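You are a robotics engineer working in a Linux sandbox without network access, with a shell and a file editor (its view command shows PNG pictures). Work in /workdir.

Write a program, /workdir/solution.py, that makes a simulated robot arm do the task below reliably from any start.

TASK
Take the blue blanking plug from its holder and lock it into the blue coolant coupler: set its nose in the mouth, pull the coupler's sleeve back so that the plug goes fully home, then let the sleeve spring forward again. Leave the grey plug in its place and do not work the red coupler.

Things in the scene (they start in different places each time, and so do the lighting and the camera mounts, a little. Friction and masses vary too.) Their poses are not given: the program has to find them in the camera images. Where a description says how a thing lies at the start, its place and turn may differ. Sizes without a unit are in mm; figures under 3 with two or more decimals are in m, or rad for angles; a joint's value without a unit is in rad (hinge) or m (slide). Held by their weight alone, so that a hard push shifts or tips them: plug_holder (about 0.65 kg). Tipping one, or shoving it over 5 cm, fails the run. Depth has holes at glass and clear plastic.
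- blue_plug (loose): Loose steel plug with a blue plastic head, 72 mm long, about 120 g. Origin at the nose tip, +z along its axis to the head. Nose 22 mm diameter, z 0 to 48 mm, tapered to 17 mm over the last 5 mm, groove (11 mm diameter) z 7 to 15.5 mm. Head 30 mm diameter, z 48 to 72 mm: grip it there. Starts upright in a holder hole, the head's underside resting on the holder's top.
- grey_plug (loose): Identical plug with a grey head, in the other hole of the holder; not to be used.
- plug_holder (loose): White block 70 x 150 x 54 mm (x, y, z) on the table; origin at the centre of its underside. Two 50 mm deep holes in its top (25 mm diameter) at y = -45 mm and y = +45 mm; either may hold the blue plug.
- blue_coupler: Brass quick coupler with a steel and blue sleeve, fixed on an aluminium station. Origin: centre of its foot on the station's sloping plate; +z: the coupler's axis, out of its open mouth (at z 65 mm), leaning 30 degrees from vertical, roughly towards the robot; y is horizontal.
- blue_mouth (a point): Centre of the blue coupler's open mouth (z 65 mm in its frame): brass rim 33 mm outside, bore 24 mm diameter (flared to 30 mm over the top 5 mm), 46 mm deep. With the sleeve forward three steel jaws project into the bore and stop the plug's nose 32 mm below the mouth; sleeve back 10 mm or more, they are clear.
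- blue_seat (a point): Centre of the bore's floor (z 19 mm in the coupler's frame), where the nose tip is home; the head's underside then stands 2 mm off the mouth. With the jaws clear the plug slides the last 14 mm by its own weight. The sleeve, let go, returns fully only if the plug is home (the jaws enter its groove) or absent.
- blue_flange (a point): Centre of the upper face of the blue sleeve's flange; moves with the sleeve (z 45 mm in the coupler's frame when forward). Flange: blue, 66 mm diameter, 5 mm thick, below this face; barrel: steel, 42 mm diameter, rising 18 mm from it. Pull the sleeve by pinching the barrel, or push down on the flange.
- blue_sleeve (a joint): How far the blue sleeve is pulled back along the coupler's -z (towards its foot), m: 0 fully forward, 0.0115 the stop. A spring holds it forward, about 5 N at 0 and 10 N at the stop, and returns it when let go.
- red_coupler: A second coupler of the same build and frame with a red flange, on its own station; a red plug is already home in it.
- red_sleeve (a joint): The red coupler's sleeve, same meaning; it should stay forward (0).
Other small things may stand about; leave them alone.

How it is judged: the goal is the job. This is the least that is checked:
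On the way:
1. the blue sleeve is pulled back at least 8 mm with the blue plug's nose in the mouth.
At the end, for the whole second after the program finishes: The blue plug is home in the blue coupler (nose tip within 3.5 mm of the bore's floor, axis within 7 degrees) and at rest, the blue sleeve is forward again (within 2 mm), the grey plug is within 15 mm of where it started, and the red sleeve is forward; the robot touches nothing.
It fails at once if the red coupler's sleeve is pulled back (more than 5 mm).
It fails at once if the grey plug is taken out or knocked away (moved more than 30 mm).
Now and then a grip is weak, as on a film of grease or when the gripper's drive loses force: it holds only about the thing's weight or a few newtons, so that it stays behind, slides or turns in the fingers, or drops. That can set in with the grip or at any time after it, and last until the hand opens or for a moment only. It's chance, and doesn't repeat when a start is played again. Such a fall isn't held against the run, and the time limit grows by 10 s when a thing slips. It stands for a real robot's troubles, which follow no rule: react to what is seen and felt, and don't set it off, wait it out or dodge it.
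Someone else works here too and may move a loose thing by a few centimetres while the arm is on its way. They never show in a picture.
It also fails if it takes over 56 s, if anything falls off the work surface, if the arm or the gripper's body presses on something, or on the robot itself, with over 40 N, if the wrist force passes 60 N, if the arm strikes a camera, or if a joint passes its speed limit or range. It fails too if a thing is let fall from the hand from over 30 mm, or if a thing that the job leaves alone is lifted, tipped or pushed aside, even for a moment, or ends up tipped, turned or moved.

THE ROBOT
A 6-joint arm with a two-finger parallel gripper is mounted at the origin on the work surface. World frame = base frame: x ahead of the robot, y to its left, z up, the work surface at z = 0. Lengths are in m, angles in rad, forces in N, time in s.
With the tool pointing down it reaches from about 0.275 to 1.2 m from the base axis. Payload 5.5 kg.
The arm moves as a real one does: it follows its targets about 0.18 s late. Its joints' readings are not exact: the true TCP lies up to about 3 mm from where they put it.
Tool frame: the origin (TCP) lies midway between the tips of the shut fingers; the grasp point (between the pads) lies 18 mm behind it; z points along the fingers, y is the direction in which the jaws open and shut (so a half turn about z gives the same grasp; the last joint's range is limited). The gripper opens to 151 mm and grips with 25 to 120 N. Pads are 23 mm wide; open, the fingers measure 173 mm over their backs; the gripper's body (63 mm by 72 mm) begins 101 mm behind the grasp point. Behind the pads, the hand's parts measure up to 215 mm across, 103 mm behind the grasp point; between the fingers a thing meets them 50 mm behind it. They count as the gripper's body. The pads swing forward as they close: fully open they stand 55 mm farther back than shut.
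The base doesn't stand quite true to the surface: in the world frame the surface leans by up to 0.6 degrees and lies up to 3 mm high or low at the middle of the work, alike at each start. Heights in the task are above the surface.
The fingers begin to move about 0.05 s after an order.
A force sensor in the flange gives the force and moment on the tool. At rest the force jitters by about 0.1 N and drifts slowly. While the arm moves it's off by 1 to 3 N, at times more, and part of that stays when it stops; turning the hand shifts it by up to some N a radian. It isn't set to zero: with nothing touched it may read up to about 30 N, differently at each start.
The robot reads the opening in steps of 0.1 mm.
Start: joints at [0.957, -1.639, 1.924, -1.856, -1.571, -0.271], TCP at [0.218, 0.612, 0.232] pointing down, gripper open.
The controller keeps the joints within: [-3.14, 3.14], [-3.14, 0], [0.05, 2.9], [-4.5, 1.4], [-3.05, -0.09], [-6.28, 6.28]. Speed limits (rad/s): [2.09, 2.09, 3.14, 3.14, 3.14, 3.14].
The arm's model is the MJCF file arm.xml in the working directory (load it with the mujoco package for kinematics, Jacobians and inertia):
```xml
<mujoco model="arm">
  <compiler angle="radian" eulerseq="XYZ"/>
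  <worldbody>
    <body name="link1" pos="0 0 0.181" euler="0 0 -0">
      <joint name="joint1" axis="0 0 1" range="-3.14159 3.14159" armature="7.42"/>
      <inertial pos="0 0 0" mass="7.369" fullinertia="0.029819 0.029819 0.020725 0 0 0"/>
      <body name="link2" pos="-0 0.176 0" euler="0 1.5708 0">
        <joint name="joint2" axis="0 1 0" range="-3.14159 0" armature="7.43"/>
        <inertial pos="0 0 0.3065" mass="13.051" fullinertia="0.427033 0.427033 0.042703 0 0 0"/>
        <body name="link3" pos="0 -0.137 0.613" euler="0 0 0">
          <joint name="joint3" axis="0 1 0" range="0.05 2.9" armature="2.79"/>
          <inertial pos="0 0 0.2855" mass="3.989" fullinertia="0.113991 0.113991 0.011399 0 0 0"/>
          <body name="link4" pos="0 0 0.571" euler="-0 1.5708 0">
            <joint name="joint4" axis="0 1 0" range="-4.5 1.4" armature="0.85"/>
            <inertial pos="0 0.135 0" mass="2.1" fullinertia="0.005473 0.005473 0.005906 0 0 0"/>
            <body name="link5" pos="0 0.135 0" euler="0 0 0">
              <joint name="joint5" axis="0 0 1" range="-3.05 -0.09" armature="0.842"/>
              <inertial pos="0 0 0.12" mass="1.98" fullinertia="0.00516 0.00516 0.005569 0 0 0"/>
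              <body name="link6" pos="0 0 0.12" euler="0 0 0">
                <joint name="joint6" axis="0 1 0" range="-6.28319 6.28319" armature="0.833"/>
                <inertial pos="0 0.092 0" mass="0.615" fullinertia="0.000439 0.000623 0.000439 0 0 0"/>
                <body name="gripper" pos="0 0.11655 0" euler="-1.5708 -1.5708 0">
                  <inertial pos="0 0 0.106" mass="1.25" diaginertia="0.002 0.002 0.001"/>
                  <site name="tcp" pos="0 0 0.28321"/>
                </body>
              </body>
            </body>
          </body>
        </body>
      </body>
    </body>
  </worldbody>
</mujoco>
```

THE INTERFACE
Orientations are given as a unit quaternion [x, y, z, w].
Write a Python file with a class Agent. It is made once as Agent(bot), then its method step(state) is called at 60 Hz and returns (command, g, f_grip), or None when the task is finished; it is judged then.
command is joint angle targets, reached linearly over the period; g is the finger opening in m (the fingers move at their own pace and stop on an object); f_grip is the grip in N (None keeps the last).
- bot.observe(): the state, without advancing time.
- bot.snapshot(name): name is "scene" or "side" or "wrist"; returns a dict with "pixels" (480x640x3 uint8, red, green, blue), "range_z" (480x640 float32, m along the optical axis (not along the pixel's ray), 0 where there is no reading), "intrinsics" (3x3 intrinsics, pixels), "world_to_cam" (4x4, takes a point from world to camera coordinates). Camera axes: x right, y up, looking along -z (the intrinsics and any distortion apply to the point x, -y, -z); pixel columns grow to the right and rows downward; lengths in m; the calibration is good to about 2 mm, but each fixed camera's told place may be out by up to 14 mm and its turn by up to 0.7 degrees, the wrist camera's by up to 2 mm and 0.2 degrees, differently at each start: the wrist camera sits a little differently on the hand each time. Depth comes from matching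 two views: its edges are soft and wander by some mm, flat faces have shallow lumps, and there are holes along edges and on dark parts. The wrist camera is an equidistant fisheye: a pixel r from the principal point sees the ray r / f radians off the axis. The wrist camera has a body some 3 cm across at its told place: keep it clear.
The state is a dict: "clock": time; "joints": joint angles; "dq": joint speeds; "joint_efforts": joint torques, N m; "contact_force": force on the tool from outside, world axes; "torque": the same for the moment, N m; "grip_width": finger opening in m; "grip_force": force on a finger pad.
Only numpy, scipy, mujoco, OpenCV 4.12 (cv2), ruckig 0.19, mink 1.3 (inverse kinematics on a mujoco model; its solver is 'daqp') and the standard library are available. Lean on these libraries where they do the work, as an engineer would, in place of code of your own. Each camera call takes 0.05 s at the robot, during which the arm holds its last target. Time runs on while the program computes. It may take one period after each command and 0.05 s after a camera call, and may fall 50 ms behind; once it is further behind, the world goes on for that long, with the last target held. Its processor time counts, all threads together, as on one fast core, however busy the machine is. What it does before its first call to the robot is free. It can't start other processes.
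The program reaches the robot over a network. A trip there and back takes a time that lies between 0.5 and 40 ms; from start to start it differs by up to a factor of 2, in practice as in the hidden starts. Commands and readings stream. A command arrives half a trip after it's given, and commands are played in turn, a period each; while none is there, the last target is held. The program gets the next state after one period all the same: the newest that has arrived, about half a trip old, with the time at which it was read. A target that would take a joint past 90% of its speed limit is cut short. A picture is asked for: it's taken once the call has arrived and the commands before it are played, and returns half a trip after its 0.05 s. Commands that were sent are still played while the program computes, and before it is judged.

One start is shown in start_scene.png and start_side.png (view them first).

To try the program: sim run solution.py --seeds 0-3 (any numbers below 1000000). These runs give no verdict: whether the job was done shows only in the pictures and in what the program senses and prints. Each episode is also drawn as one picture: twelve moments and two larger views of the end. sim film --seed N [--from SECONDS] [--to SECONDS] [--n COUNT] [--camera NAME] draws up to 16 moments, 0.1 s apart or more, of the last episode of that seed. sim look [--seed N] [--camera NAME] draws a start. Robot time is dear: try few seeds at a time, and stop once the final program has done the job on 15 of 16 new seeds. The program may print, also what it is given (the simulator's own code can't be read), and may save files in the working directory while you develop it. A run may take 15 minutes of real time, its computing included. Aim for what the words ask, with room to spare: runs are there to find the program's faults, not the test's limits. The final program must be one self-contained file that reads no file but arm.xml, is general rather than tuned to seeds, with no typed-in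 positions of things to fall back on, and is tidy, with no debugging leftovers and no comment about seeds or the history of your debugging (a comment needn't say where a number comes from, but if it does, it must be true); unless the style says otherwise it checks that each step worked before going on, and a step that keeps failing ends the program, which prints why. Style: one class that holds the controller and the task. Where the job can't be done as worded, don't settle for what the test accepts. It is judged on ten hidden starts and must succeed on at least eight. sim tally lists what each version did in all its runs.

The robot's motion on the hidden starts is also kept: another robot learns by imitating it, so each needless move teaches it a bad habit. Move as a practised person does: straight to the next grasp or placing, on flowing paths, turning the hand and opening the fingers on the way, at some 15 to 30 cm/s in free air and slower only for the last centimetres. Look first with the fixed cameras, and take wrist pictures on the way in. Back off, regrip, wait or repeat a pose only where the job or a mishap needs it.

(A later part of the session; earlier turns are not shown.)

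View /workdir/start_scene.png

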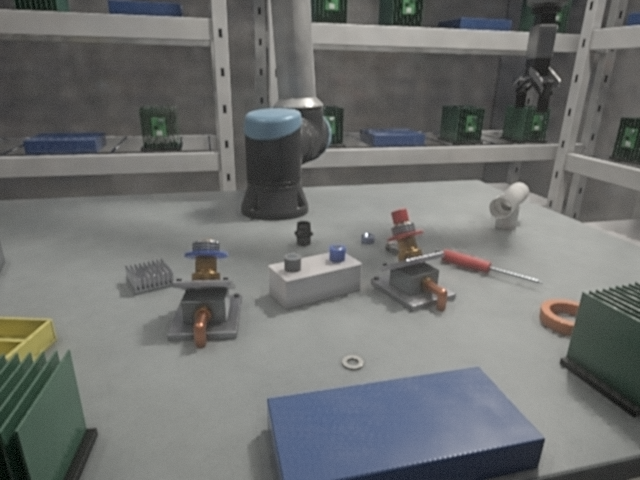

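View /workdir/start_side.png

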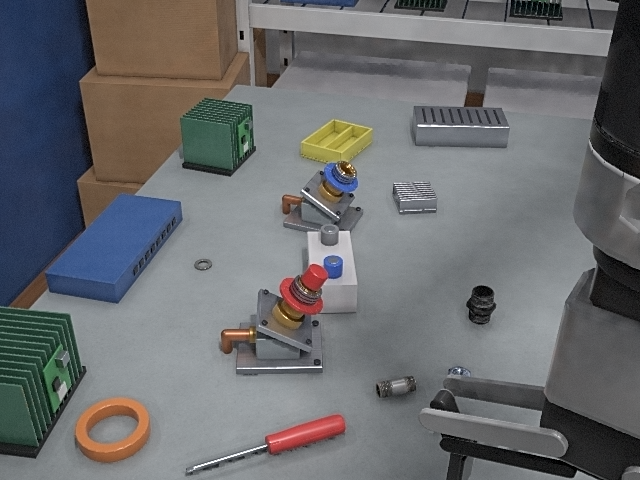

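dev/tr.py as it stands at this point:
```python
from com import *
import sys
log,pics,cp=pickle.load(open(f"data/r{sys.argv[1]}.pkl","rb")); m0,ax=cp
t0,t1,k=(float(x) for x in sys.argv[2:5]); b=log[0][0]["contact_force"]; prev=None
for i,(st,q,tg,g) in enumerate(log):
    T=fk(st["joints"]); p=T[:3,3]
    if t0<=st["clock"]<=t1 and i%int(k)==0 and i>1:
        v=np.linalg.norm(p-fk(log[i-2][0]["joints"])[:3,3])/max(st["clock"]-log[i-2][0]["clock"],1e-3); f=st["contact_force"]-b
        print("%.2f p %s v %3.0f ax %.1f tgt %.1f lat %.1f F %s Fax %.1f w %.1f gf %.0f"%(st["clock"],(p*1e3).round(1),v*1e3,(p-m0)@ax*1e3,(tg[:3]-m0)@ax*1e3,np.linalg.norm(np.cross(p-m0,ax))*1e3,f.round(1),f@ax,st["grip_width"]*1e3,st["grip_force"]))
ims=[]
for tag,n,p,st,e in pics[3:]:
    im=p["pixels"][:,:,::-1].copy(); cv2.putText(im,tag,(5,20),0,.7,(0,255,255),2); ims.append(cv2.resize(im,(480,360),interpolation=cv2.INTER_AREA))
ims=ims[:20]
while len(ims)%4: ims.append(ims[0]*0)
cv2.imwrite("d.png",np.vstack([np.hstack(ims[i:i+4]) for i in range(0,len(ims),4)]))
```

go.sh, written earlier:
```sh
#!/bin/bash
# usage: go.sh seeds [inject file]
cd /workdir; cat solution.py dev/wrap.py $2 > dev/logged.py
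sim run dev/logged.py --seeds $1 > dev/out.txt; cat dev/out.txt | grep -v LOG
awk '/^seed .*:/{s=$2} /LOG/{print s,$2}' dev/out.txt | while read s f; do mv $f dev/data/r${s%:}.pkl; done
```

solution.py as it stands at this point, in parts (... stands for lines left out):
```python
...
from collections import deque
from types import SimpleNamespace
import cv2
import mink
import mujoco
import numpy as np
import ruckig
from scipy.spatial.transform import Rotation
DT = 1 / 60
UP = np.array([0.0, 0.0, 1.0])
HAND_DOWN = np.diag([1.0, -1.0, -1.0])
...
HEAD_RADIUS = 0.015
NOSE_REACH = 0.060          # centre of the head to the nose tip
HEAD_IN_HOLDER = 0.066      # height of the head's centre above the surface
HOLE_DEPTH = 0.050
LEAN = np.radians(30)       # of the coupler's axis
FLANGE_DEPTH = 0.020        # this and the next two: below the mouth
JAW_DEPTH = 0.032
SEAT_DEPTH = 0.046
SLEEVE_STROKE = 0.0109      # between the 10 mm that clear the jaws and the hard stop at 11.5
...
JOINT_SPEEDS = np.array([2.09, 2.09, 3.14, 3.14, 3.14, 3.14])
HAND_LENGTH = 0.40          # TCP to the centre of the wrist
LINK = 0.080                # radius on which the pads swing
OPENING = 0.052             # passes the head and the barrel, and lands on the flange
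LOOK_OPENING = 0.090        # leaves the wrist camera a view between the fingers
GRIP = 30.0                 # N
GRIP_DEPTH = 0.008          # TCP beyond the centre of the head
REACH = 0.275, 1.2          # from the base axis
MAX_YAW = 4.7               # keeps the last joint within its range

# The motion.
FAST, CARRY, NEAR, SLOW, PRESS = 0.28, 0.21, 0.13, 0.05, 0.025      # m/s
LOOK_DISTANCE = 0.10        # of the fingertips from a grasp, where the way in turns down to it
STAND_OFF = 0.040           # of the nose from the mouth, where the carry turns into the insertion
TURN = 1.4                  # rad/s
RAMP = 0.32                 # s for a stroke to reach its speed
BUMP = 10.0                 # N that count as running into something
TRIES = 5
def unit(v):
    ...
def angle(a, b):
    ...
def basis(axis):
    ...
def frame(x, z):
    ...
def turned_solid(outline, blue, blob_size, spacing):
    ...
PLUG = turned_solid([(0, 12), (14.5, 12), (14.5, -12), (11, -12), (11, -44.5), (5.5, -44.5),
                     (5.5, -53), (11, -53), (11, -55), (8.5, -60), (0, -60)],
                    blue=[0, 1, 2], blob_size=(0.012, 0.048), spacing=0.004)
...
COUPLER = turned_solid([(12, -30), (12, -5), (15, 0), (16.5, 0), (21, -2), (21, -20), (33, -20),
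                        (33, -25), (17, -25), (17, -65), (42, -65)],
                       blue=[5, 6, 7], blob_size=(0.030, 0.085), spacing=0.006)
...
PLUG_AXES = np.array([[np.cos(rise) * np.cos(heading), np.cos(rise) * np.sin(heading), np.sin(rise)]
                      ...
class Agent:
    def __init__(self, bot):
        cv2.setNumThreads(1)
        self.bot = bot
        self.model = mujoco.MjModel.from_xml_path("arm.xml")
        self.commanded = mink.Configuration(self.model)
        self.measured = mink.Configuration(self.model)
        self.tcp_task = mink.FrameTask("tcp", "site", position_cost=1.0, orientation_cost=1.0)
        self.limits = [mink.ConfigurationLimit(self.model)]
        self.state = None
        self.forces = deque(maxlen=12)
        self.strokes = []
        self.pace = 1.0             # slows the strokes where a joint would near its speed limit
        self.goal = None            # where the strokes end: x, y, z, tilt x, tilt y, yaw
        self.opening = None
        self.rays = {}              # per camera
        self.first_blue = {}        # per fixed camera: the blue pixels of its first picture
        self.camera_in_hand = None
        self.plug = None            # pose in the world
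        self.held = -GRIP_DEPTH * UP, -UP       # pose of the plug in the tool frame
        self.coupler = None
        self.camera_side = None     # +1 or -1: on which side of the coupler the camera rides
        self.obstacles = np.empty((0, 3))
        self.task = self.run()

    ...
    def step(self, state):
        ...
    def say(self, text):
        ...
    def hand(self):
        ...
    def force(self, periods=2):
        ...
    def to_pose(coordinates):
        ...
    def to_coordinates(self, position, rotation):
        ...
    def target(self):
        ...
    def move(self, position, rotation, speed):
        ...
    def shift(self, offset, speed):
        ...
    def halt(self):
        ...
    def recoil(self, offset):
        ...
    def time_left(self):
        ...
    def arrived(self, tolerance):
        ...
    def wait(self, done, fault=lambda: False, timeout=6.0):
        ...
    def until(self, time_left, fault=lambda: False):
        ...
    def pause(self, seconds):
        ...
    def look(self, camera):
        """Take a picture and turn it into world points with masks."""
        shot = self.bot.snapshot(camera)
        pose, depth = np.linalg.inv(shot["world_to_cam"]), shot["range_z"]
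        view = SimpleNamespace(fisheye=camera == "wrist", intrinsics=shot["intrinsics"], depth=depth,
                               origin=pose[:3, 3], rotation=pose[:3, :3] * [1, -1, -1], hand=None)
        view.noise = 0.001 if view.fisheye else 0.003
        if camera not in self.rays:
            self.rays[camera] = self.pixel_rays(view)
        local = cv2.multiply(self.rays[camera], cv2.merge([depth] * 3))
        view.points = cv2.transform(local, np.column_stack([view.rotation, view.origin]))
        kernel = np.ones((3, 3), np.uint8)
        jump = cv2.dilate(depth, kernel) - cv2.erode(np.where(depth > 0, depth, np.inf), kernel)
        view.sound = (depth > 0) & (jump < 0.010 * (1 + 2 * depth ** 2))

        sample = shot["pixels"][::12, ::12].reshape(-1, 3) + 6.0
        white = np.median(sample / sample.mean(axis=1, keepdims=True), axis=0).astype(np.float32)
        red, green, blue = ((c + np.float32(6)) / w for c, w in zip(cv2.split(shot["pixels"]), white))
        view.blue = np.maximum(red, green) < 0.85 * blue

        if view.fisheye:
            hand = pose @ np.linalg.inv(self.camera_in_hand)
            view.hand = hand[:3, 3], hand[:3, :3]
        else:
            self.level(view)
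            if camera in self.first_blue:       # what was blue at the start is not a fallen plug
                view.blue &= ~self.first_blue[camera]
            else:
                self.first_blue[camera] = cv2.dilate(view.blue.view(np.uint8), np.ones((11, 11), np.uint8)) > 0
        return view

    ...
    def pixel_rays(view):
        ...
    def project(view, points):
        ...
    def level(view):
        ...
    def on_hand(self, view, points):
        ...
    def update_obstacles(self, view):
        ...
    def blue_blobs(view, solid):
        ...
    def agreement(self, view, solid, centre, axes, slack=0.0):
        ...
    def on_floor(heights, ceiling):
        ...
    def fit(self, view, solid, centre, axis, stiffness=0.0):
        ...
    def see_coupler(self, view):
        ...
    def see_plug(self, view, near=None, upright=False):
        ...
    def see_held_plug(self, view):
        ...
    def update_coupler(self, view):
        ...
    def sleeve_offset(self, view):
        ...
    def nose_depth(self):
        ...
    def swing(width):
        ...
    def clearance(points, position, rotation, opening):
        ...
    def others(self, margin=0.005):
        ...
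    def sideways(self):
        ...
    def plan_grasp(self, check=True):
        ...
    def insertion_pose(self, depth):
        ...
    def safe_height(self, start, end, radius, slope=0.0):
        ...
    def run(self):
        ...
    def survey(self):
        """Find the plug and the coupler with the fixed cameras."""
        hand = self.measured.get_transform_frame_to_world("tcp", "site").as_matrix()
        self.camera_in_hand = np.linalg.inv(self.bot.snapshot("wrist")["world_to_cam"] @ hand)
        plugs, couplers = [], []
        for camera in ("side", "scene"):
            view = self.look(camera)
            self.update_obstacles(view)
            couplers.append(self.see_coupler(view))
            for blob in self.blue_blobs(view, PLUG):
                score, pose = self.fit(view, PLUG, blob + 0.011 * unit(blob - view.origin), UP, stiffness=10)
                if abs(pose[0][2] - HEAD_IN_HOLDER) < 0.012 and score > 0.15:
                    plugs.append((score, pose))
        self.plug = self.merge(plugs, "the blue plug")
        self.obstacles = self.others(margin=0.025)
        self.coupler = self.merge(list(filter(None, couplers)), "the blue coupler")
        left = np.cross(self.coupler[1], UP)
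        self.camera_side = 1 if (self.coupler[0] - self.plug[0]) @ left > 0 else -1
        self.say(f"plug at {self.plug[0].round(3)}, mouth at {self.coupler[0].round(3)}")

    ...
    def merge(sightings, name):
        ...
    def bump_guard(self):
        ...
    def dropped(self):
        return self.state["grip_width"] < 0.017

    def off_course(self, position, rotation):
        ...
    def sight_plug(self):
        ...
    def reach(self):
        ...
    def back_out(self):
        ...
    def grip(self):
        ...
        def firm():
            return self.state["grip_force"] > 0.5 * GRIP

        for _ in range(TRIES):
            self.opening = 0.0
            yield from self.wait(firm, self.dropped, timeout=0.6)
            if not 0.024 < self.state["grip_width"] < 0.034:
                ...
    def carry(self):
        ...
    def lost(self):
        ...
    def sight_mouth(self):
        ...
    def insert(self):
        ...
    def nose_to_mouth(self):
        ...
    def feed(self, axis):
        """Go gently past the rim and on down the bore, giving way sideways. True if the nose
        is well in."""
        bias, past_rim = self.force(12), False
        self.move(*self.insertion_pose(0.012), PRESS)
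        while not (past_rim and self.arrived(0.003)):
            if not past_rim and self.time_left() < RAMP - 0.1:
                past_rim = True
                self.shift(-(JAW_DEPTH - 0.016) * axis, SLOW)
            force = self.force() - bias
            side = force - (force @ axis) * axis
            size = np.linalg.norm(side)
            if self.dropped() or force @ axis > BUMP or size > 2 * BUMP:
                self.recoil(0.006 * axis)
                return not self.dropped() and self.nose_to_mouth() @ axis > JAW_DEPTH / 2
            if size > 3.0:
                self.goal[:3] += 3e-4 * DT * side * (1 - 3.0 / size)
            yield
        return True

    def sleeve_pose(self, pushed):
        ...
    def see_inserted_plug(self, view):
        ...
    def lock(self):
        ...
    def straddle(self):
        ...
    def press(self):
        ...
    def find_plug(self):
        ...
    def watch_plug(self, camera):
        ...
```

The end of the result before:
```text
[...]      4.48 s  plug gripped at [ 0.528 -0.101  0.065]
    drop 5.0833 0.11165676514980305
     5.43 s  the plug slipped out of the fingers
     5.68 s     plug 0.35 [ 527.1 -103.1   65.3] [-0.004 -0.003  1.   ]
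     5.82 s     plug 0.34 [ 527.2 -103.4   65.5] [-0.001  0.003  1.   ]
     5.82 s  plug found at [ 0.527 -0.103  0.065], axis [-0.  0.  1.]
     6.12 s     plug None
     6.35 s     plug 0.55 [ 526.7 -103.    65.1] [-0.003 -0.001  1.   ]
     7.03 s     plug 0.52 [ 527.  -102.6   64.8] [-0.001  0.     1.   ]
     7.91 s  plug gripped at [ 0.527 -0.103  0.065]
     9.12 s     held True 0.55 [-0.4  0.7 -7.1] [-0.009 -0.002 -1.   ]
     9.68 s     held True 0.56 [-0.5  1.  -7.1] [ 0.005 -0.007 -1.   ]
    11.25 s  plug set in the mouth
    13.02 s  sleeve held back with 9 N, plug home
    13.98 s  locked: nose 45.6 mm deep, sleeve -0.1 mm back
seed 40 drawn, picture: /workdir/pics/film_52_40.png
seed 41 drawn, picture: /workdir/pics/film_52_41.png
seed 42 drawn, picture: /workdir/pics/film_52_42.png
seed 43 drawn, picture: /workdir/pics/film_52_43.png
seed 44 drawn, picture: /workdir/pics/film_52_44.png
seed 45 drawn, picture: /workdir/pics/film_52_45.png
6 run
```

```bash
cd /workdir; sim film --seed 43 --from 6.3 --to 6.9 --n 6 --camera wrist; cd dev; python tr.py 40 6.4 7.6 2;  python tr.py 41 4.6 5.4 3
```

View /workdir/dev/d.png

```text
picture: /workdir/pics/part_1_43.png
6.42 p [ 522.8 -209.3  165.8] v  47 ax 61.6 tgt 54.8 lat 1.2 F [-0.  -0.6 -1.6] Fax -1.5 w 28.0 gf 30
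6.45 p [ 523.5 -209.4  164.6] v  41 ax 60.2 tgt 54.0 lat 1.2 F [ 0.  -0.4 -1.5] Fax -1.3 w 28.0 gf 30
6.48 p [ 524.1 -209.5  163.5] v  37 ax 59.0 tgt 53.2 lat 1.1 F [-0.2 -0.6 -1.3] Fax -1.1 w 28.0 gf 30
6.52 p [ 524.6 -209.7  162.6] v  33 ax 57.9 tgt 52.3 lat 1.1 F [-0.1 -0.7 -1. ] Fax -0.9 w 28.0 gf 30
6.55 p [ 525.2 -209.8  161.7] v  30 ax 56.9 tgt 51.5 lat 1.1 F [-0.2 -0.4 -1.1] Fax -0.9 w 28.0 gf 30
6.58 p [ 525.6 -209.9  160.9] v  29 ax 55.9 tgt 50.7 lat 1.0 F [-0.5  0.2 -0.9] Fax -0.5 w 28.0 gf 30
6.62 p [ 526.1 -210.   160.1] v  28 ax 55.0 tgt 49.8 lat 1.0 F [-0.6  0.2 -0.8] Fax -0.4 w 28.0 gf 30
6.65 p [ 526.5 -210.1  159.4] v  27 ax 54.1 tgt 49.0 lat 1.0 F [-0.8 -0.1 -1.2] Fax -0.7 w 28.0 gf 30
6.68 p [ 527.  -210.3  158.6] v  26 ax 53.3 tgt 48.2 lat 1.0 F [-0.4 -0.6 -0.7] Fax -0.5 w 28.0 gf 30
6.72 p [ 527.4 -210.4  157.9] v  26 ax 52.4 tgt 47.3 lat 1.0 F [-0.6 -1.2 -0.4] Fax -0.2 w 28.0 gf 30
6.75 p [ 527.8 -210.5  157.1] v  26 ax 51.5 tgt 46.5 lat 1.0 F [-0.2 -1.2 -0.5] Fax -0.5 w 28.0 gf 30
6.78 p [ 528.2 -210.6  156.4] v  25 ax 50.7 tgt 45.7 lat 1.0 F [-0.2 -1.5 -0.5] Fax -0.5 w 28.0 gf 30
6.82 p [ 528.6 -210.7  155.7] v  25 ax 49.8 tgt 44.8 lat 1.0 F [-0.6 -1.3 -0.9] Fax -0.6 w 29.6 gf 7
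6.85 p [ 529.1 -210.9  155. ] v  24 ax 49.0 tgt 44.0 lat 0.9 F [-1.2 -1.2 -0.5] Fax -0.0 w 33.4 gf 0
6.88 p [ 529.5 -211.   154.3] v  25 ax 48.2 tgt 43.2 lat 0.9 F [-1.  -1.3 -0. ] Fax 0.3 w 34.0 gf 0
6.92 p [ 529.9 -211.1  153.6] v  24 ax 47.4 tgt 42.5 lat 0.9 F [-0.9 -0.8  0.1] Fax 0.4 w 34.0 gf 0
6.95 p [ 530.3 -211.2  152.9] v  24 ax 46.6 tgt 41.9 lat 0.8 F [-1.  -0.5 -0.2] Fax 0.3 w 34.0 gf 0
6.98 p [ 530.7 -211.4  152.2] v  24 ax 45.8 tgt 41.4 lat 0.8 F [-0.4 -1.3  0. ] Fax 0.0 w 32.5 gf 0
7.02 p [ 531.1 -211.5  151.5] v  24 ax 45.0 tgt 40.9 lat 0.8 F [-0.  -1.2  0.2] Fax -0.0 w 27.6 gf 0
7.05 p [ 531.5 -211.6  150.9] v  23 ax 44.2 tgt 40.3 lat 0.8 F [ 0.  -1.1  0.2] Fax -0.0 w 22.3 gf 0
7.08 p [ 531.8 -211.7  150.3] v  21 ax 43.5 tgt 39.6 lat 0.8 F [-0.5 -1.2  0.2] Fax 0.3 w 17.0 gf 0
7.12 p [ 532.2 -211.8  149.9] v  18 ax 42.9 tgt 49.2 lat 0.7 F [-1.1 -0.6 12.5] Fax 11.3 w 11.7 gf 6
7.15 p [ 533.2 -212.5  150.5] v  39 ax 42.9 tgt 49.2 lat 1.1 F [-0.  -2.3 21.7] Fax 18.5 w 6.5 gf 9
7.18 p [ 533.5 -212.9  151.4] v  32 ax 43.5 tgt 49.2 lat 1.9 F [ 2.3 -3.2  5.7] Fax 3.4 w 5.4 gf 1
7.22 p [ 532.4 -212.3  151.2] v  39 ax 44.0 tgt 49.2 lat 0.9 F [-1.1 -1.  -0.8] Fax -0.3 w 10.2 gf 0
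7.25 p [ 531.4 -211.7  151.5] v  34 ax 44.8 tgt 49.2 lat 0.7 F [-1.1  0.1 -0.5] Fax 0.1 w 15.5 gf 0
7.28 p [ 530.8 -211.5  152.2] v  30 ax 45.7 tgt 49.2 lat 0.8 F [-1.1  0.4  0.3] Fax 0.8 w 20.8 gf 0
7.32 p [ 530.3 -211.3  153. ] v  26 ax 46.6 tgt 49.2 lat 0.8 F [-0.6  0.1  0.3] Fax 0.5 w 26.2 gf 0
7.35 p [ 530.  -211.2  153.6] v  21 ax 47.3 tgt 49.2 lat 0.8 F [-0.4  0.3  0.1] Fax 0.3 w 31.5 gf 0
7.44 p [ 529.5 -211.1  154.6] v  12 ax 48.5 tgt 49.2 lat 0.8 F [-0.3 -0.4  0.3] Fax 0.3 w 46.2 gf 0
7.47 p [ 529.4 -211.1  154.8] v   6 ax 48.7 tgt 49.2 lat 0.8 F [-0.1 -0.2 -0.1] Fax -0.1 w 51.0 gf 0
7.58 p [ 529.2 -211.   155.1] v   3 ax 49.0 tgt 49.1 lat 0.8 F [-0.1  0.2 -0.5] Fax -0.4 w 52.0 gf 0
4.61 p [513.4  -7.9  88.7] v 176 ax 32.7 tgt 66.2 lat 200.3 F [-0.3 -0.4 -1.6] Fax -1.2 w 27.7 gf 30
4.66 p [513.5  -8.   98. ] v 190 ax 40.8 tgt 75.3 lat 197.6 F [-0.7 -1.2 -2. ] Fax -1.3 w 27.7 gf 30
4.71 p [513.7  -8.  107.9] v 198 ax 49.2 tgt 84.2 lat 194.8 F [ 0.3 -1.9 -1.5] Fax -1.2 w 27.7 gf 30
4.76 p [513.8  -8.  118. ] v 203 ax 57.9 tgt 92.8 lat 192.1 F [-0.2 -1.9 -0.4] Fax -0.0 w 27.7 gf 30
4.81 p [513.9  -7.7 128.3] v 207 ax 66.8 tgt 100.8 lat 189.1 F [ 0.  -2.2  0.5] Fax 0.6 w 32.6 gf 0
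4.86 p [514.3  -6.7 138.7] v 211 ax 75.5 tgt 107.7 lat 185.5 F [ 0.4 -2.1 -0.2] Fax -0.1 w 34.0 gf 0
4.91 p [514.9  -4.5 149.2] v 216 ax 84.1 tgt 112.7 lat 180.7 F [ 0.7 -2.5  0.3] Fax 0.2 w 34.0 gf 0
4.96 p [515.8  -0.5 159.5] v 222 ax 92.1 tgt 115.4 lat 174.5 F [ 1.1 -3.5  0.7] Fax 0.4 w 31.4 gf 0
5.01 p [517.    5.2 169.1] v 226 ax 99.2 tgt 116.0 lat 166.7 F [ 0.6 -2.4  0.3] Fax 0.2 w 23.7 gf 0
5.06 p [518.6  12.4 177.4] v 223 ax 104.9 tgt 115.4 lat 157.7 F [ 0.9 -2.4  0.1] Fax -0.1 w 15.7 gf 0
5.11 p [520.2  20.8 184.1] v 215 ax 108.9 tgt 115.4 lat 148.0 F [-0.4 -2.1  0.7] Fax 1.0 w 7.6 gf 0
5.16 p [521.5  28.9 188.8] v 181 ax 111.5 tgt 115.4 lat 139.1 F [-0.7  0.5  1.8] Fax 1.9 w 11.4 gf 0
5.21 p [522.3  34.8 191.8] v 126 ax 113.1 tgt 115.4 lat 132.6 F [-0.7  0.6  0.8] Fax 1.0 w 19.4 gf 0
5.26 p [522.8  38.8 193.6] v  81 ax 114.1 tgt 115.4 lat 128.4 F [-1.1 -0.3  0.1] Fax 0.7 w 27.3 gf 0
5.31 p [523.1  41.3 194.8] v  51 ax 114.6 tgt 115.4 lat 125.7 F [-1.2 -1.   0.4] Fax 1.0 w 35.3 gf 0
```

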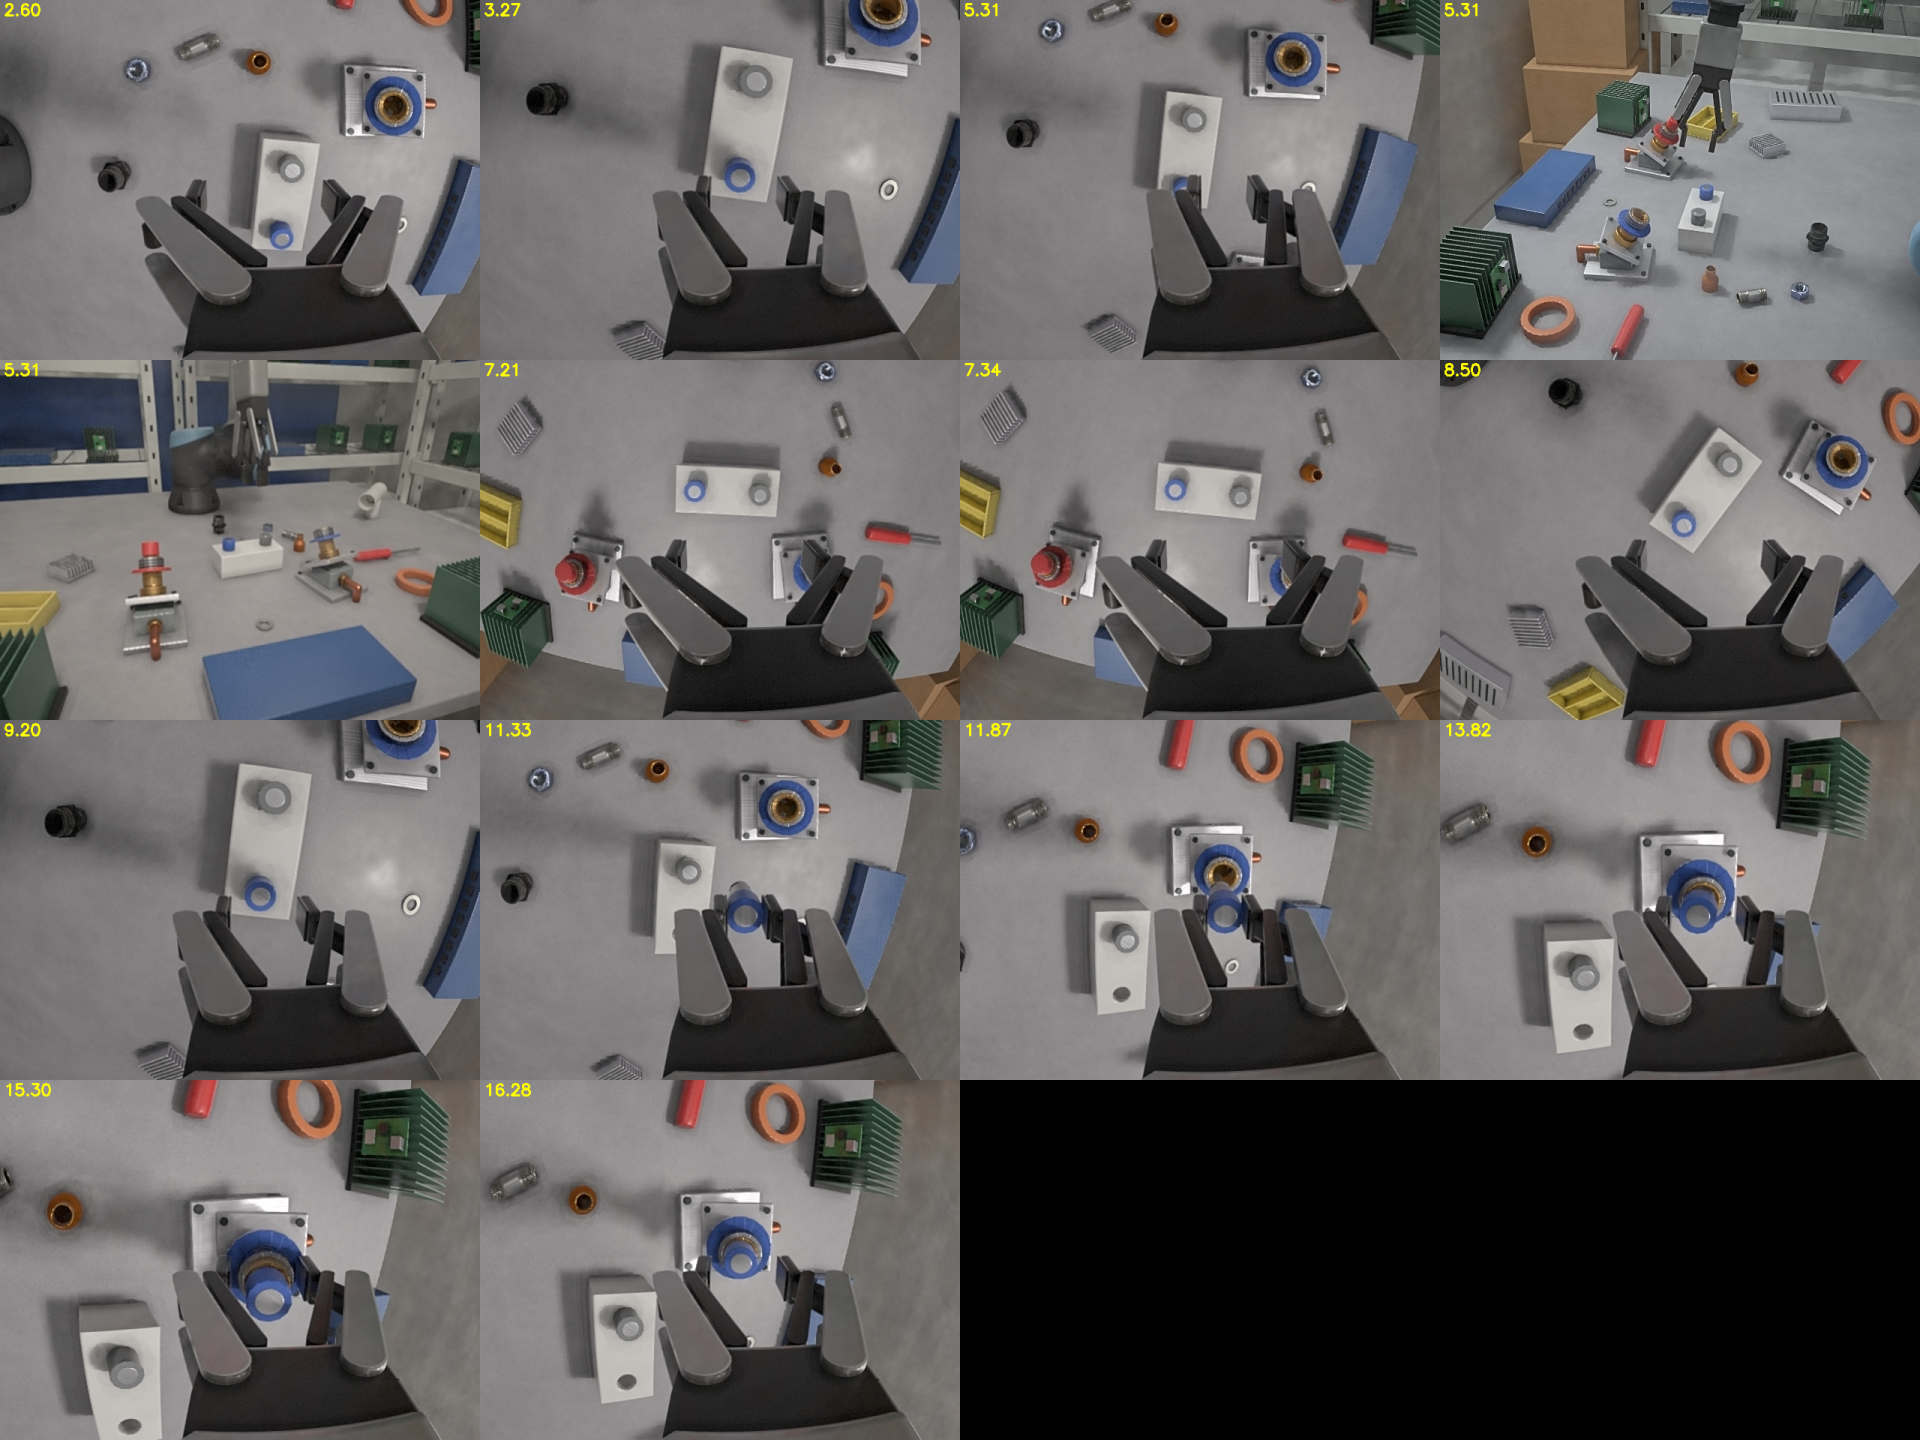

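```bash
cd /workdir; python - <<'E'
s=open("solution.py").read()
def rep(a,b):
    global s
    assert s.count(a)==1,(s.count(a),a); s=s.replace(a,b)
rep("""        \"\"\"Go gently past the rim and on down the bore, giving way sideways. True if the nose
        is well in.\"\"\"
        bias, past_rim = self.force(12), False
        self.move(*self.insertion_pose(0.012), PRESS)
        while not (past_rim and self.arrived(0.003)):
            if not past_rim and self.time_left() < RAMP - 0.1:
                past_rim = True
                self.shift(-(JAW_DEPTH - 0.016) * axis, SLOW)
""","""        \"\"\"Go gently down the bore, giving way sideways. True if the nose is well in.\"\"\"
        bias = self.force(12)
        self.move(*self.insertion_pose(JAW_DEPTH - 0.006), GENTLE)
        while not self.arrived(0.004):
""")
rep("FAST, CARRY, NEAR, SLOW, PRESS = 0.28, 0.21, 0.13, 0.05, 0.025      # m/s","FAST, CARRY, NEAR = 0.28, 0.21, 0.13        # m/s\nGENTLE = 0.025              # m/s at which a hard contact can still be stopped in time")
s=s.replace(", PRESS)",", GENTLE)")
rep("""self.state["grip_width"] < 0.017""","""self.state["grip_width"] < 0.024""")
rep("""if not 0.024 < self.state["grip_width"] < 0.034:""","""if self.dropped() or self.state["grip_width"] > 0.034:""")
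rep("""            if camera in self.first_blue:       # what was blue at the start is not a fallen plug
                view.blue &= ~self.first_blue[camera]
            else:
                self.first_blue[camera] = cv2.dilate(view.blue.view(np.uint8), np.ones((11, 11), np.uint8)) > 0
""","""            if camera in self.other_blue:
                view.blue &= ~self.other_blue[camera]
""")
rep("self.first_blue = {}        # per fixed camera: the blue pixels of its first picture","self.other_blue = {}        # per fixed camera: the pixels of blue things other than the plug")
rep("""        for camera in ("side", "scene"):
            view = self.look(camera)
            self.update_obstacles(view)
""","""        views = {camera: self.look(camera) for camera in ("side", "scene")}
        for view in views.values():
            self.update_obstacles(view)
""")
rep("""        self.obstacles = self.others(margin=0.025)
""","""        self.obstacles = self.others(margin=0.025)
        for camera, view in views.items():
            row, column, _, _ = self.project(view, self.plug[0])
            blue = cv2.dilate(view.blue.view(np.uint8), np.ones((11, 11), np.uint8))
            self.other_blue[camera] = cv2.circle(blue, (int(column), int(row)), 35, 0, cv2.FILLED) > 0
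""")
open("solution.py","w").write(s)
E
grep -n "PRESS\|SLOW\|first_blue" solution.py; dev/go.sh 40,41,43 dev/drop2.py | grep -v "coupler \|inserted"; sed -n 318,640p solution.py
```

```text
seed 40: ran (11.81 s)
  peaks (forces smoothed over 0.04 s; joint_speed as a share of its limit): {'wrist_N': 11.81, 'joint_speed': 0.33}
  printed:
     0.00 s  plug at [ 0.461 -0.033  0.066], mouth at [ 0.547 -0.213  0.115]
     2.62 s     plug 0.51 [466.5 -38.9  63.3] [0.    0.001 1.   ]
     3.33 s     plug 0.53 [464.8 -37.7  62.9] [-0.    -0.001  1.   ]
     4.22 s  plug gripped at [ 0.465 -0.038  0.063]
     5.45 s     held True 0.50 [-0.5 -0.9 -7.2] [-0.005  0.007 -1.   ]
     6.00 s     held True 0.53 [-0.4 -0.7 -7.1] [-0.001  0.001 -1.   ]
    drop 6.7333 0.7227543485776025
     7.05 s  the plug slipped out of the fingers
     7.30 s     plug 0.52 [ 537.3 -210.5  135.7] [-0.501  0.254  0.827]
     7.42 s     plug 0.51 [ 537.2 -210.6  135.6] [-0.521  0.249  0.816]
     7.42 s  plug found at [ 0.537 -0.211  0.136], axis [-0.52  0.25  0.82]
     9.47 s  sleeve held back with 10 N, plug home
    10.43 s  locked: nose 45.6 mm deep, sleeve -0.0 mm back
seed 41: ran (17.76 s)
  peaks (forces smoothed over 0.04 s; joint_speed as a share of its limit): {'wrist_N': 12.81, 'joint_speed': 0.47}
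  printed:
     0.00 s  plug at [ 0.507 -0.007  0.064], mouth at [0.584 0.178 0.115]
     2.60 s     plug 0.50 [513.6  -7.6  68.5] [-0.001 -0.     1.   ]
     3.27 s     plug 0.50 [513.4  -7.9  67.4] [-0.001  0.     1.   ]
     4.14 s  plug gripped at [ 0.513 -0.008  0.067]
    drop 4.7083 0.08071895806346063
     5.01 s  the plug slipped out of the fingers
     5.26 s     plug None
     5.26 s     plug 0.52 [500.7  -9.8  64.7] [ 0.653 -0.521  0.551]
     5.40 s     plug 0.53 [499.   -9.1  64.2] [-0.701  0.501  0.507]
     5.40 s  plug found at [ 0.499 -0.009  0.064], axis [-0.7   0.5   0.51]
     7.15 s     plug 0.52 [511.8 -11.6  68.9] [ 0.001 -0.001  1.   ]
     9.02 s     plug 0.51 [513.8  -9.2  67.6] [-0.001  0.001  1.   ]
    10.18 s  plug gripped at [ 0.514 -0.009  0.068]
    11.43 s     held True 0.53 [ 0.8  1.1 -6.7] [ 0.015 -0.021 -1.   ]
    11.96 s     held True 0.50 [ 1.   1.3 -6.8] [ 0.007 -0.005 -1.   ]
    13.56 s  plug set in the mouth
    15.43 s  sleeve held back with 9 N, plug home
    16.40 s  locked: nose 45.8 mm deep, sleeve -0.1 mm back
seed 43: ran (11.54 s)
  peaks (forces smoothed over 0.04 s; joint_speed as a share of its limit): {'wrist_N': 26.19, 'joint_speed': 0.29}
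  printed:
     0.00 s  plug at [0.481 0.083 0.066], mouth at [0.643 0.017 0.117]
     2.27 s     plug 0.55 [492.   79.   66.9] [-0.    -0.002  1.   ]
     2.97 s     plug 0.54 [490.8  79.9  66. ] [0.    0.003 1.   ]
     3.85 s  plug gripped at [0.491 0.08  0.066]
     4.93 s     held True 0.53 [-0.6  1.  -7. ] [ 0.005 -0.004 -1.   ]
     5.48 s     held True 0.52 [-0.5  0.7 -7. ] [ 0.002 -0.005 -1.   ]
    drop 6.45 0.9101037036145279
     6.77 s  the plug slipped out of the fingers
     7.02 s     plug 0.55 [639.1  13.8 138. ] [-0.592 -0.126  0.796]
     7.15 s     plug 0.52 [639.1  13.6 138. ] [-0.499 -0.092  0.862]
     7.15 s  plug found at [0.639 0.014 0.138], axis [-0.5  -0.09  0.86]
     9.19 s  sleeve held back with 9 N, plug home
    10.18 s  locked: nose 45.7 mm deep, sleeve -0.2 mm back
seed 40 drawn, picture: /workdir/pics/film_55_40.png
seed 41 drawn, picture: /workdir/pics/film_55_41.png
seed 43 drawn, picture: /workdir/pics/film_55_43.png
3 run
        x, y = abs(local[..., 0]), abs(local[..., 1]) - width / 2
        back = -local[..., 2] - self.swing(width)
        finger = (back > -0.004) & (x < 0.017) & (y > -0.003) & (y < 0.018)
        links = (back > 0.035) & (x < 0.030) & (y > 0.015 - 0.5 * back) & (y < 0.040)
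        return finger | links | (back > 0.085) & (x < 0.050) & (y < 0.040)

    def update_obstacles(self, view):
        """Renew the points of the scene that the picture shows, and keep those hidden from it."""
        row, column, depth, inside = self.project(view, self.obstacles)
        hidden = ~inside | (view.depth[row, column] < depth - 0.006)
        points = view.points[::3, ::3]
        hand = cv2.dilate(self.on_hand(view, points).view(np.uint8), np.ones((5, 5), np.uint8))
        points = points[view.sound[::3, ::3] & (hand == 0) & (points[..., 2] > -0.02) & (points[..., 2] < 0.2)]
        if not view.fisheye:        # too coarse to tell how near a surface the fingertips may go
            points, hidden = points[points[:, 2] > 0.012] - 0.005 * UP, slice(None)
        self.obstacles = np.vstack([self.obstacles[hidden], points])

    @staticmethod
    def blue_blobs(view, solid):
        """Centres of the blue patches within reach that could be the solid's blue part."""
        _, labels, stats, _ = cv2.connectedComponentsWithStats((view.blue & view.sound).view(np.uint8))
        centres = []
        for label in 1 + np.argsort(-stats[1:, cv2.CC_STAT_AREA])[:25]:
            left, top, width, height, area = stats[label]
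            if not 25 < area < 12000:
                continue
            window = np.s_[top:top + height, left:left + width]
            points = view.points[window][labels[window] == label].astype(float)
            centre = np.median(points, axis=0)
            size = 2 * np.percentile(np.linalg.norm(points - centre, axis=1), 80)
            if (solid.blob_size[0] < size < solid.blob_size[1] and -0.01 < centre[2] < 0.25
                    and REACH[0] < np.linalg.norm(centre[:2]) < REACH[1]):
                centres.append(centre)
        return centres

    def agreement(self, view, solid, centre, axes, slack=0.0):
        """For each axis: the share of the solid's near side that the picture bears out, less
        the share that it refutes by showing something farther off. Hidden parts count nil."""
        frames = np.array([basis(axis).T for axis in axes])
        points = centre + solid.points @ frames
        weight = np.maximum(solid.normals @ frames @ unit(view.origin - centre), 0)
        row, column, depth, inside = self.project(view, points)
        seen = view.depth[row, column]
        match = abs(seen - depth) < 3 * view.noise + slack
        colour = np.where(solid.blue_points == view.blue[row, column], 1.0, 0.5)
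        vote = (match * colour - (seen - depth > 6 * view.noise + slack)) * inside
        return (vote * weight).sum(axis=1) / weight.sum(axis=1)

    @staticmethod
    def on_floor(heights, ceiling):
        """Mask of the heights that lie on a broad level face below the ceiling."""
        layer = np.clip((ceiling - heights) / 0.0015 + 1, 0, 99).astype(int)
        broad = np.bincount(layer, minlength=100) > 0.08 * len(heights)
        broad[0] = False
        return (np.convolve(broad, [1, 1, 1], "same") > 0)[layer] & (layer > 0)

    def fit(self, view, solid, centre, axis, stiffness=0.0):
        """Move the solid onto the depth points near it (robust ICP against the surfaces that
        face the camera). `stiffness` ties the axis to its first guess. Returns score, pose."""
        outline = centre + solid.points @ basis(axis).T
        row, column, _, _ = self.project(view, outline)
        margin = int(0.012 * view.intrinsics[0, 0] / np.linalg.norm(centre - view.origin))
        window = np.s_[max(row.min() - margin, 0):row.max() + margin,
                       max(column.min() - margin, 0):column.max() + margin]
        points, blue = view.points[window][view.sound[window]], view.blue[window][view.sound[window]]
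        near = np.linalg.norm(points - outline.mean(axis=0), axis=1) < 0.062
        near[near] = ~self.on_hand(view, points[near])
        near[near] = blue[near] | ~self.on_floor(points[near, 2], centre[2] - 0.006)
        stride = near.sum() // 900 + 1
        points, blue = points[near][::stride].astype(float), blue[near][::stride]
        if len(points) < 40:
            return -1.0, (centre, axis)
        sight, guess = unit(view.origin - points), axis
        wrong_colour = blue[:, None] & ~solid.is_blue
        for scale in np.geomspace(0.006, view.noise, 14):
            arm = points - centre
            height = arm @ axis
            radial = arm - np.outer(height, axis)
            radius = np.linalg.norm(radial, axis=1) + 1e-9
            radial /= radius[:, None]
            dr, dz = radius[:, None] - solid.start[:, 0], height[:, None] - solid.start[:, 1]
            along = np.clip((dr * solid.edge[:, 0] + dz * solid.edge[:, 1]) / (solid.edge ** 2).sum(1), 0, 1)
            dr, dz = dr - along * solid.edge[:, 0], dz - along * solid.edge[:, 1]
            facing = np.column_stack([(radial * sight).sum(1), sight @ axis]) @ solid.normal.T
            distance = np.sqrt(dr ** 2 + dz ** 2) + 1e-9
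            cost = distance + 1.0 * (facing < -0.05) + 0.008 * wrong_colour
            nearest = np.arange(len(points)), cost.argmin(axis=1)
            distance = distance[nearest]
            away = (radial * dr[nearest][:, None] + np.outer(dz[nearest], axis)) / distance[:, None]
            weight = 1 / (1 + (cost[nearest] / scale / (1 + 0.5 * blue)) ** 2) ** 2
            jacobian = np.hstack([away, np.cross(arm, away)])
            matrix = (jacobian.T * weight) @ jacobian + np.diag([0.3] * 3 + [1e-4 + stiffness] * 3)
            pull = (jacobian.T * weight) @ distance + np.r_[0, 0, 0, stiffness * np.cross(axis, guess)]
            change = np.linalg.solve(matrix, pull)
            centre, axis = centre + change[:3], unit(axis + np.cross(change[3:], axis))
        return self.agreement(view, solid, centre, [axis])[0], (centre, axis)

    def see_coupler(self, view):
        """Score and pose of the coupler, or None. A known pose is the first guess."""
        if self.coupler is not None:
            mouth, axis = self.coupler
            if not self.project(view, mouth)[3]:
                return None
            guesses = [self.coupler] + [(blob + FLANGE_DEPTH * axis, axis)
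                                        for blob in self.blue_blobs(view, COUPLER)
                                        if np.linalg.norm(blob - mouth) < 0.07]
        else:
            guesses = []
            for blob in self.blue_blobs(view, COUPLER):
                axis = np.cos(LEAN) * UP - np.sin(LEAN) * unit(blob * [1, 1, 0])
                beyond = unit(blob - view.origin)
                guesses += [(blob + FLANGE_DEPTH * axis + d * beyond, axis) for d in (0.0, 0.025)]
        best = None
        for guess in guesses:
            score, pose = self.fit(view, COUPLER, *guess)
            if abs(angle(pose[1], UP) - LEAN) < 0.04 + 30 * view.noise and score > (best[0] if best else 0.3):
                best = score, pose
                if score > 0.45:
                    break
        return best

    def see_plug(self, view, near=None, upright=False):
        """Score and pose of the plug, or None; optionally only near a point, or only upright."""
        best, (mouth, coupler_axis) = None, self.coupler
        for blob in self.blue_blobs(view, PLUG):
            height = (blob - mouth) @ coupler_axis
            on_flange = (abs(height + FLANGE_DEPTH) < 0.008 + 4 * view.noise
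                         and np.linalg.norm(blob - mouth - height * coupler_axis) < 0.035 + 4 * view.noise)
            astray = blob[2] > mouth[2] + 0.05 if near is None else np.linalg.norm(blob - near) > 0.09
            if on_flange or astray:
                continue
            centre = blob + 0.011 * unit(blob - view.origin)
            seated = coupler_axis if np.linalg.norm(centre - mouth) < 0.05 else UP
            fits = [self.fit(view, PLUG, centre, seated, stiffness=0.05)]
            if not upright:
                axes = PLUG_AXES[centre[2] - NOSE_REACH * PLUG_AXES[:, 2] > -0.01]
                ranked = axes[np.argsort(-self.agreement(view, PLUG, centre, axes, slack=0.006))]
                loose = [self.fit(view, PLUG, centre, axis) for axis in ranked[:2]]
                fits += [found for found in loose if found[0] > 0.4]
            for score, (centre, axis) in fits:
                above_surface = centre[2] > 0.008 and centre[2] - NOSE_REACH * axis[2] > -0.008
                if above_surface and score > (best[0] if best else 0.28):
                    best = score, (centre, axis)
        return best

    def see_held_plug(self, view):
        """Update the plug's pose in the fingers, in which it can slide and turn."""
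        position, rotation = view.hand
        centre, axis = position + rotation @ self.held[0], rotation @ self.held[1]
        score, pose = self.fit(view, PLUG, centre, axis)
        if score < 0.42:
            score, pose = max((score, pose), self.see_plug(view, near=centre) or (score, pose),
                              key=lambda found: found[0])
        centre, axis = (pose[0] - position) @ rotation, pose[1] @ rotation
        if score < 0.3 or abs(centre[1]) > 0.006 or np.linalg.norm(centre) > 0.04:
            return False
        self.held = centre, axis
        return True

    def update_coupler(self, view):
        found = self.see_coupler(view)
        if found:
            mouth, axis = found[1]
            self.coupler = mouth, np.cos(LEAN) * UP + np.sin(LEAN) * unit(axis * [1, 1, 0])
        return bool(found)

    def sleeve_offset(self, view):
        """How far the flange stands behind its forward place, or None if it is not seen."""
        mouth, axis = self.coupler
        arm = view.points[view.blue & view.sound] - mouth
        height = arm @ axis
        radius = np.linalg.norm(arm - np.outer(height, axis), axis=1)
        face = height[(radius > 0.024) & (radius < 0.031) & (abs(height + FLANGE_DEPTH) < 0.02)]
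        return -np.median(face) - FLANGE_DEPTH if len(face) > 30 else None

    def nose_depth(self):
        """How far the nose is down the coupler's bore, or None if the plug is not well in it."""
        (centre, plug_axis), (mouth, axis) = self.plug, self.coupler
        depth = NOSE_REACH - (centre - mouth) @ axis
        inside = (np.linalg.norm(np.cross(centre - mouth, axis)) < 0.010
                  and angle(plug_axis, axis) < 0.3 and depth > JAW_DEPTH - 0.008)
        return depth if inside else None

    # ------------------------------------------------------------------ planning

    @staticmethod
    def swing(width):
        """How far the fingertips stand behind the TCP at an opening."""
        return LINK - np.sqrt(LINK ** 2 - min(width / 2, LINK) ** 2)

    @staticmethod
    def clearance(points, position, rotation, opening):
        """Gap between the points and the hand, as three boxes swept in along the fingers."""
        local = (points - position) @ rotation
        local[:, :2] = abs(local[:, :2])
        boxes = np.array([[0.0115, opening / 2 + 0.011, -0.0015],
                          [0.023, opening / 2 + 0.032, -0.042],
                          [0.040, 0.045, -0.119]])
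        gaps = np.linalg.norm(np.maximum(local[:, None] - boxes, 0), axis=2).min(axis=1)
        return np.partition(gaps, 3)[3] if len(gaps) > 3 else np.inf

    def others(self, margin=0.005):
        """The obstacle points that do not belong to the plug."""
        centre, axis = self.plug
        arm = self.obstacles - centre
        spine = np.outer(np.clip(arm @ axis, -NOSE_REACH + 0.01, 0.006), axis)
        return self.obstacles[np.linalg.norm(arm - spine, axis=1) > HEAD_RADIUS + margin]

    def sideways(self):
        """Tool x for carrying the plug with one pad under it, so that its weight cannot turn it."""
        return self.camera_side * unit(np.cross(self.coupler[1], UP))

    def plan_grasp(self, check=True):
        """Position, rotation and opening for taking the head: as nearly along the plug as the
        surroundings allow, with the camera on the side to which the nose points."""
        centre, axis = self.plug
        if angle(axis, UP) < 0.15:
            axis = UP
        start = frame(self.sideways() if axis[2] > 0.7 else -UP, -axis)
        options = []
        for roll in np.radians(np.arange(-180, 180, 15)):
            for lean in np.radians([0, 30, 45, 60, 75, 90]):
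                rotation = start @ Rotation.from_euler("ZY", [roll, -lean]).as_matrix()
                tilt = angle(rotation[:, 2], -UP)
                wrist = centre - (HAND_LENGTH + LOOK_DISTANCE) * rotation[:, 2]
                if tilt < np.radians(48) and np.linalg.norm(wrist[:2]) > REACH[0]:
                    cost = lean + 0.8 * tilt + 0.4 * min(abs(roll), abs(abs(roll) - np.pi) + (axis[2] > 0.7) * 3)
                    options += [(cost + 100 * (GRIP_DEPTH - depth) + 20 * (OPENING - opening) + 40 * abs(slide),
                                 centre + depth * rotation[:, 2] + slide * axis, rotation, opening)
                                for depth in (GRIP_DEPTH, 0.004, 0.001) for opening in (OPENING, 0.038)
                                for slide in ((0.0, 0.009, -0.009) if lean > 1 else (0.0,))]
        options.sort(key=lambda option: option[0])
        if options and not check:
            return options[0][1:]
        points = self.others()
        points = points[np.linalg.norm(points[:, :2] - centre[:2], axis=1) < 0.04 + 0.8 * points[:, 2]]
        best, best_cost = None, np.inf
        for cost, *grasp in options:
            if cost >= best_cost:
                break
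            gap = self.clearance(points, *grasp)
            cost += 400 * max(0.0035 - gap, 0)
            if gap > 0.001 and cost < best_cost:
                best, best_cost = grasp, cost
        if best is None:
            raise RuntimeError("there is no room for the fingers round the plug's head")
        return best

    def insertion_pose(self, depth):
        """Hand pose that puts the held plug on the coupler's axis, its nose `depth` in the bore."""
        (mouth, axis), (centre, plug_axis) = self.coupler, self.held
        if abs(plug_axis[0]) < 0.45:
            rotation = frame(self.sideways(), -axis)
        else:       # held askew: roll about the axis to where the hand is most upright
            rotation = frame(-np.sign(plug_axis[0]) * UP, -axis)
        rotation = rotation @ frame(np.cross([0, 1, 0], -plug_axis), -plug_axis).T
        return mouth + (NOSE_REACH - depth) * axis - rotation @ centre, rotation

    def safe_height(self, start, end, radius, slope=0.0):
        """Lowest height at which to leave `start` for `end`, climbing at the slope."""
        points = self.others()
        way = (end - start)[:2]
        length = np.linalg.norm(way) + 1e-9
        along = np.clip((points[:, :2] - start[:2]) @ way / length, 0, length)
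        beside = np.linalg.norm(points[:, :2] - start[:2] - np.outer(along, way / length), axis=1)
        heights = (points[:, 2] - slope * np.maximum(along - radius, 0))[beside < radius]
        return (np.partition(heights, -3)[-3] if len(heights) > 3 else 0.0) + 0.015

    # ------------------------------------------------------------------ the task

    def run(self):
        self.commanded.update(self.state["joints"])
        self.goal = self.to_coordinates(*self.hand())
        self.opening = self.state["grip_width"]
        self.survey()
        for _ in range(TRIES):
            if self.nose_depth() is None:
                if not ((yield from self.reach()) and (yield from self.grip())
                        and (yield from self.carry()) and (yield from self.insert())):
                    yield from self.find_plug()
                    continue
            if (yield from self.lock()):
                return
        raise RuntimeError(f"the plug is not locked after {TRIES} tries")

    def survey(self):
        """Find the plug and the coupler with the fixed cameras."""
        hand = self.measured.get_transform_frame_to_world("tcp", "site").as_matrix()
        self.camera_in_hand = np.linalg.inv(self.bot.snapshot("wrist")["world_to_cam"] @ hand)
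        plugs, couplers = [], []
        views = {camera: self.look(camera) for camera in ("side", "scene")}
        for view in views.values():
            self.update_obstacles(view)
            couplers.append(self.see_coupler(view))
            for blob in self.blue_blobs(view, PLUG):
                score, pose = self.fit(view, PLUG, blob + 0.011 * unit(blob - view.origin), UP, stiffness=10)
                if abs(pose[0][2] - HEAD_IN_HOLDER) < 0.012 and score > 0.15:
                    plugs.append((score, pose))
        self.plug = self.merge(plugs, "the blue plug")
        self.obstacles = self.others(margin=0.025)
        for camera, view in views.items():
            row, column, _, _ = self.project(view, self.plug[0])
            blue = cv2.dilate(view.blue.view(np.uint8), np.ones((11, 11), np.uint8))
            self.other_blue[camera] = cv2.circle(blue, (int(column), int(row)), 35, 0, cv2.FILLED) > 0
        self.coupler = self.merge(list(filter(None, couplers)), "the blue coupler")
        left = np.cross(self.coupler[1], UP)
        self.camera_side = 1 if (self.coupler[0] - self.plug[0]) @ left > 0 else -1
        self.say(f"plug at {self.plug[0].round(3)}, mouth at {self.coupler[0].round(3)}")

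    @staticmethod
    def merge(sightings, name):
        """Mean of the sightings that agree with the best one."""
        if not sightings:
            raise RuntimeError(f"neither fixed camera shows {name}")
        best = max(sightings, key=lambda found: found[0])[1]
        centre, axis = np.mean([pose for _, pose in sightings
                                if np.linalg.norm(pose[0] - best[0]) < 0.045], axis=0)
        return centre, unit(axis)

    def bump_guard(self):
        """A fault test that is true once the force has changed by more than BUMP."""
        bias = self.force(12)
        return lambda: np.linalg.norm(self.force() - bias) > BUMP
```

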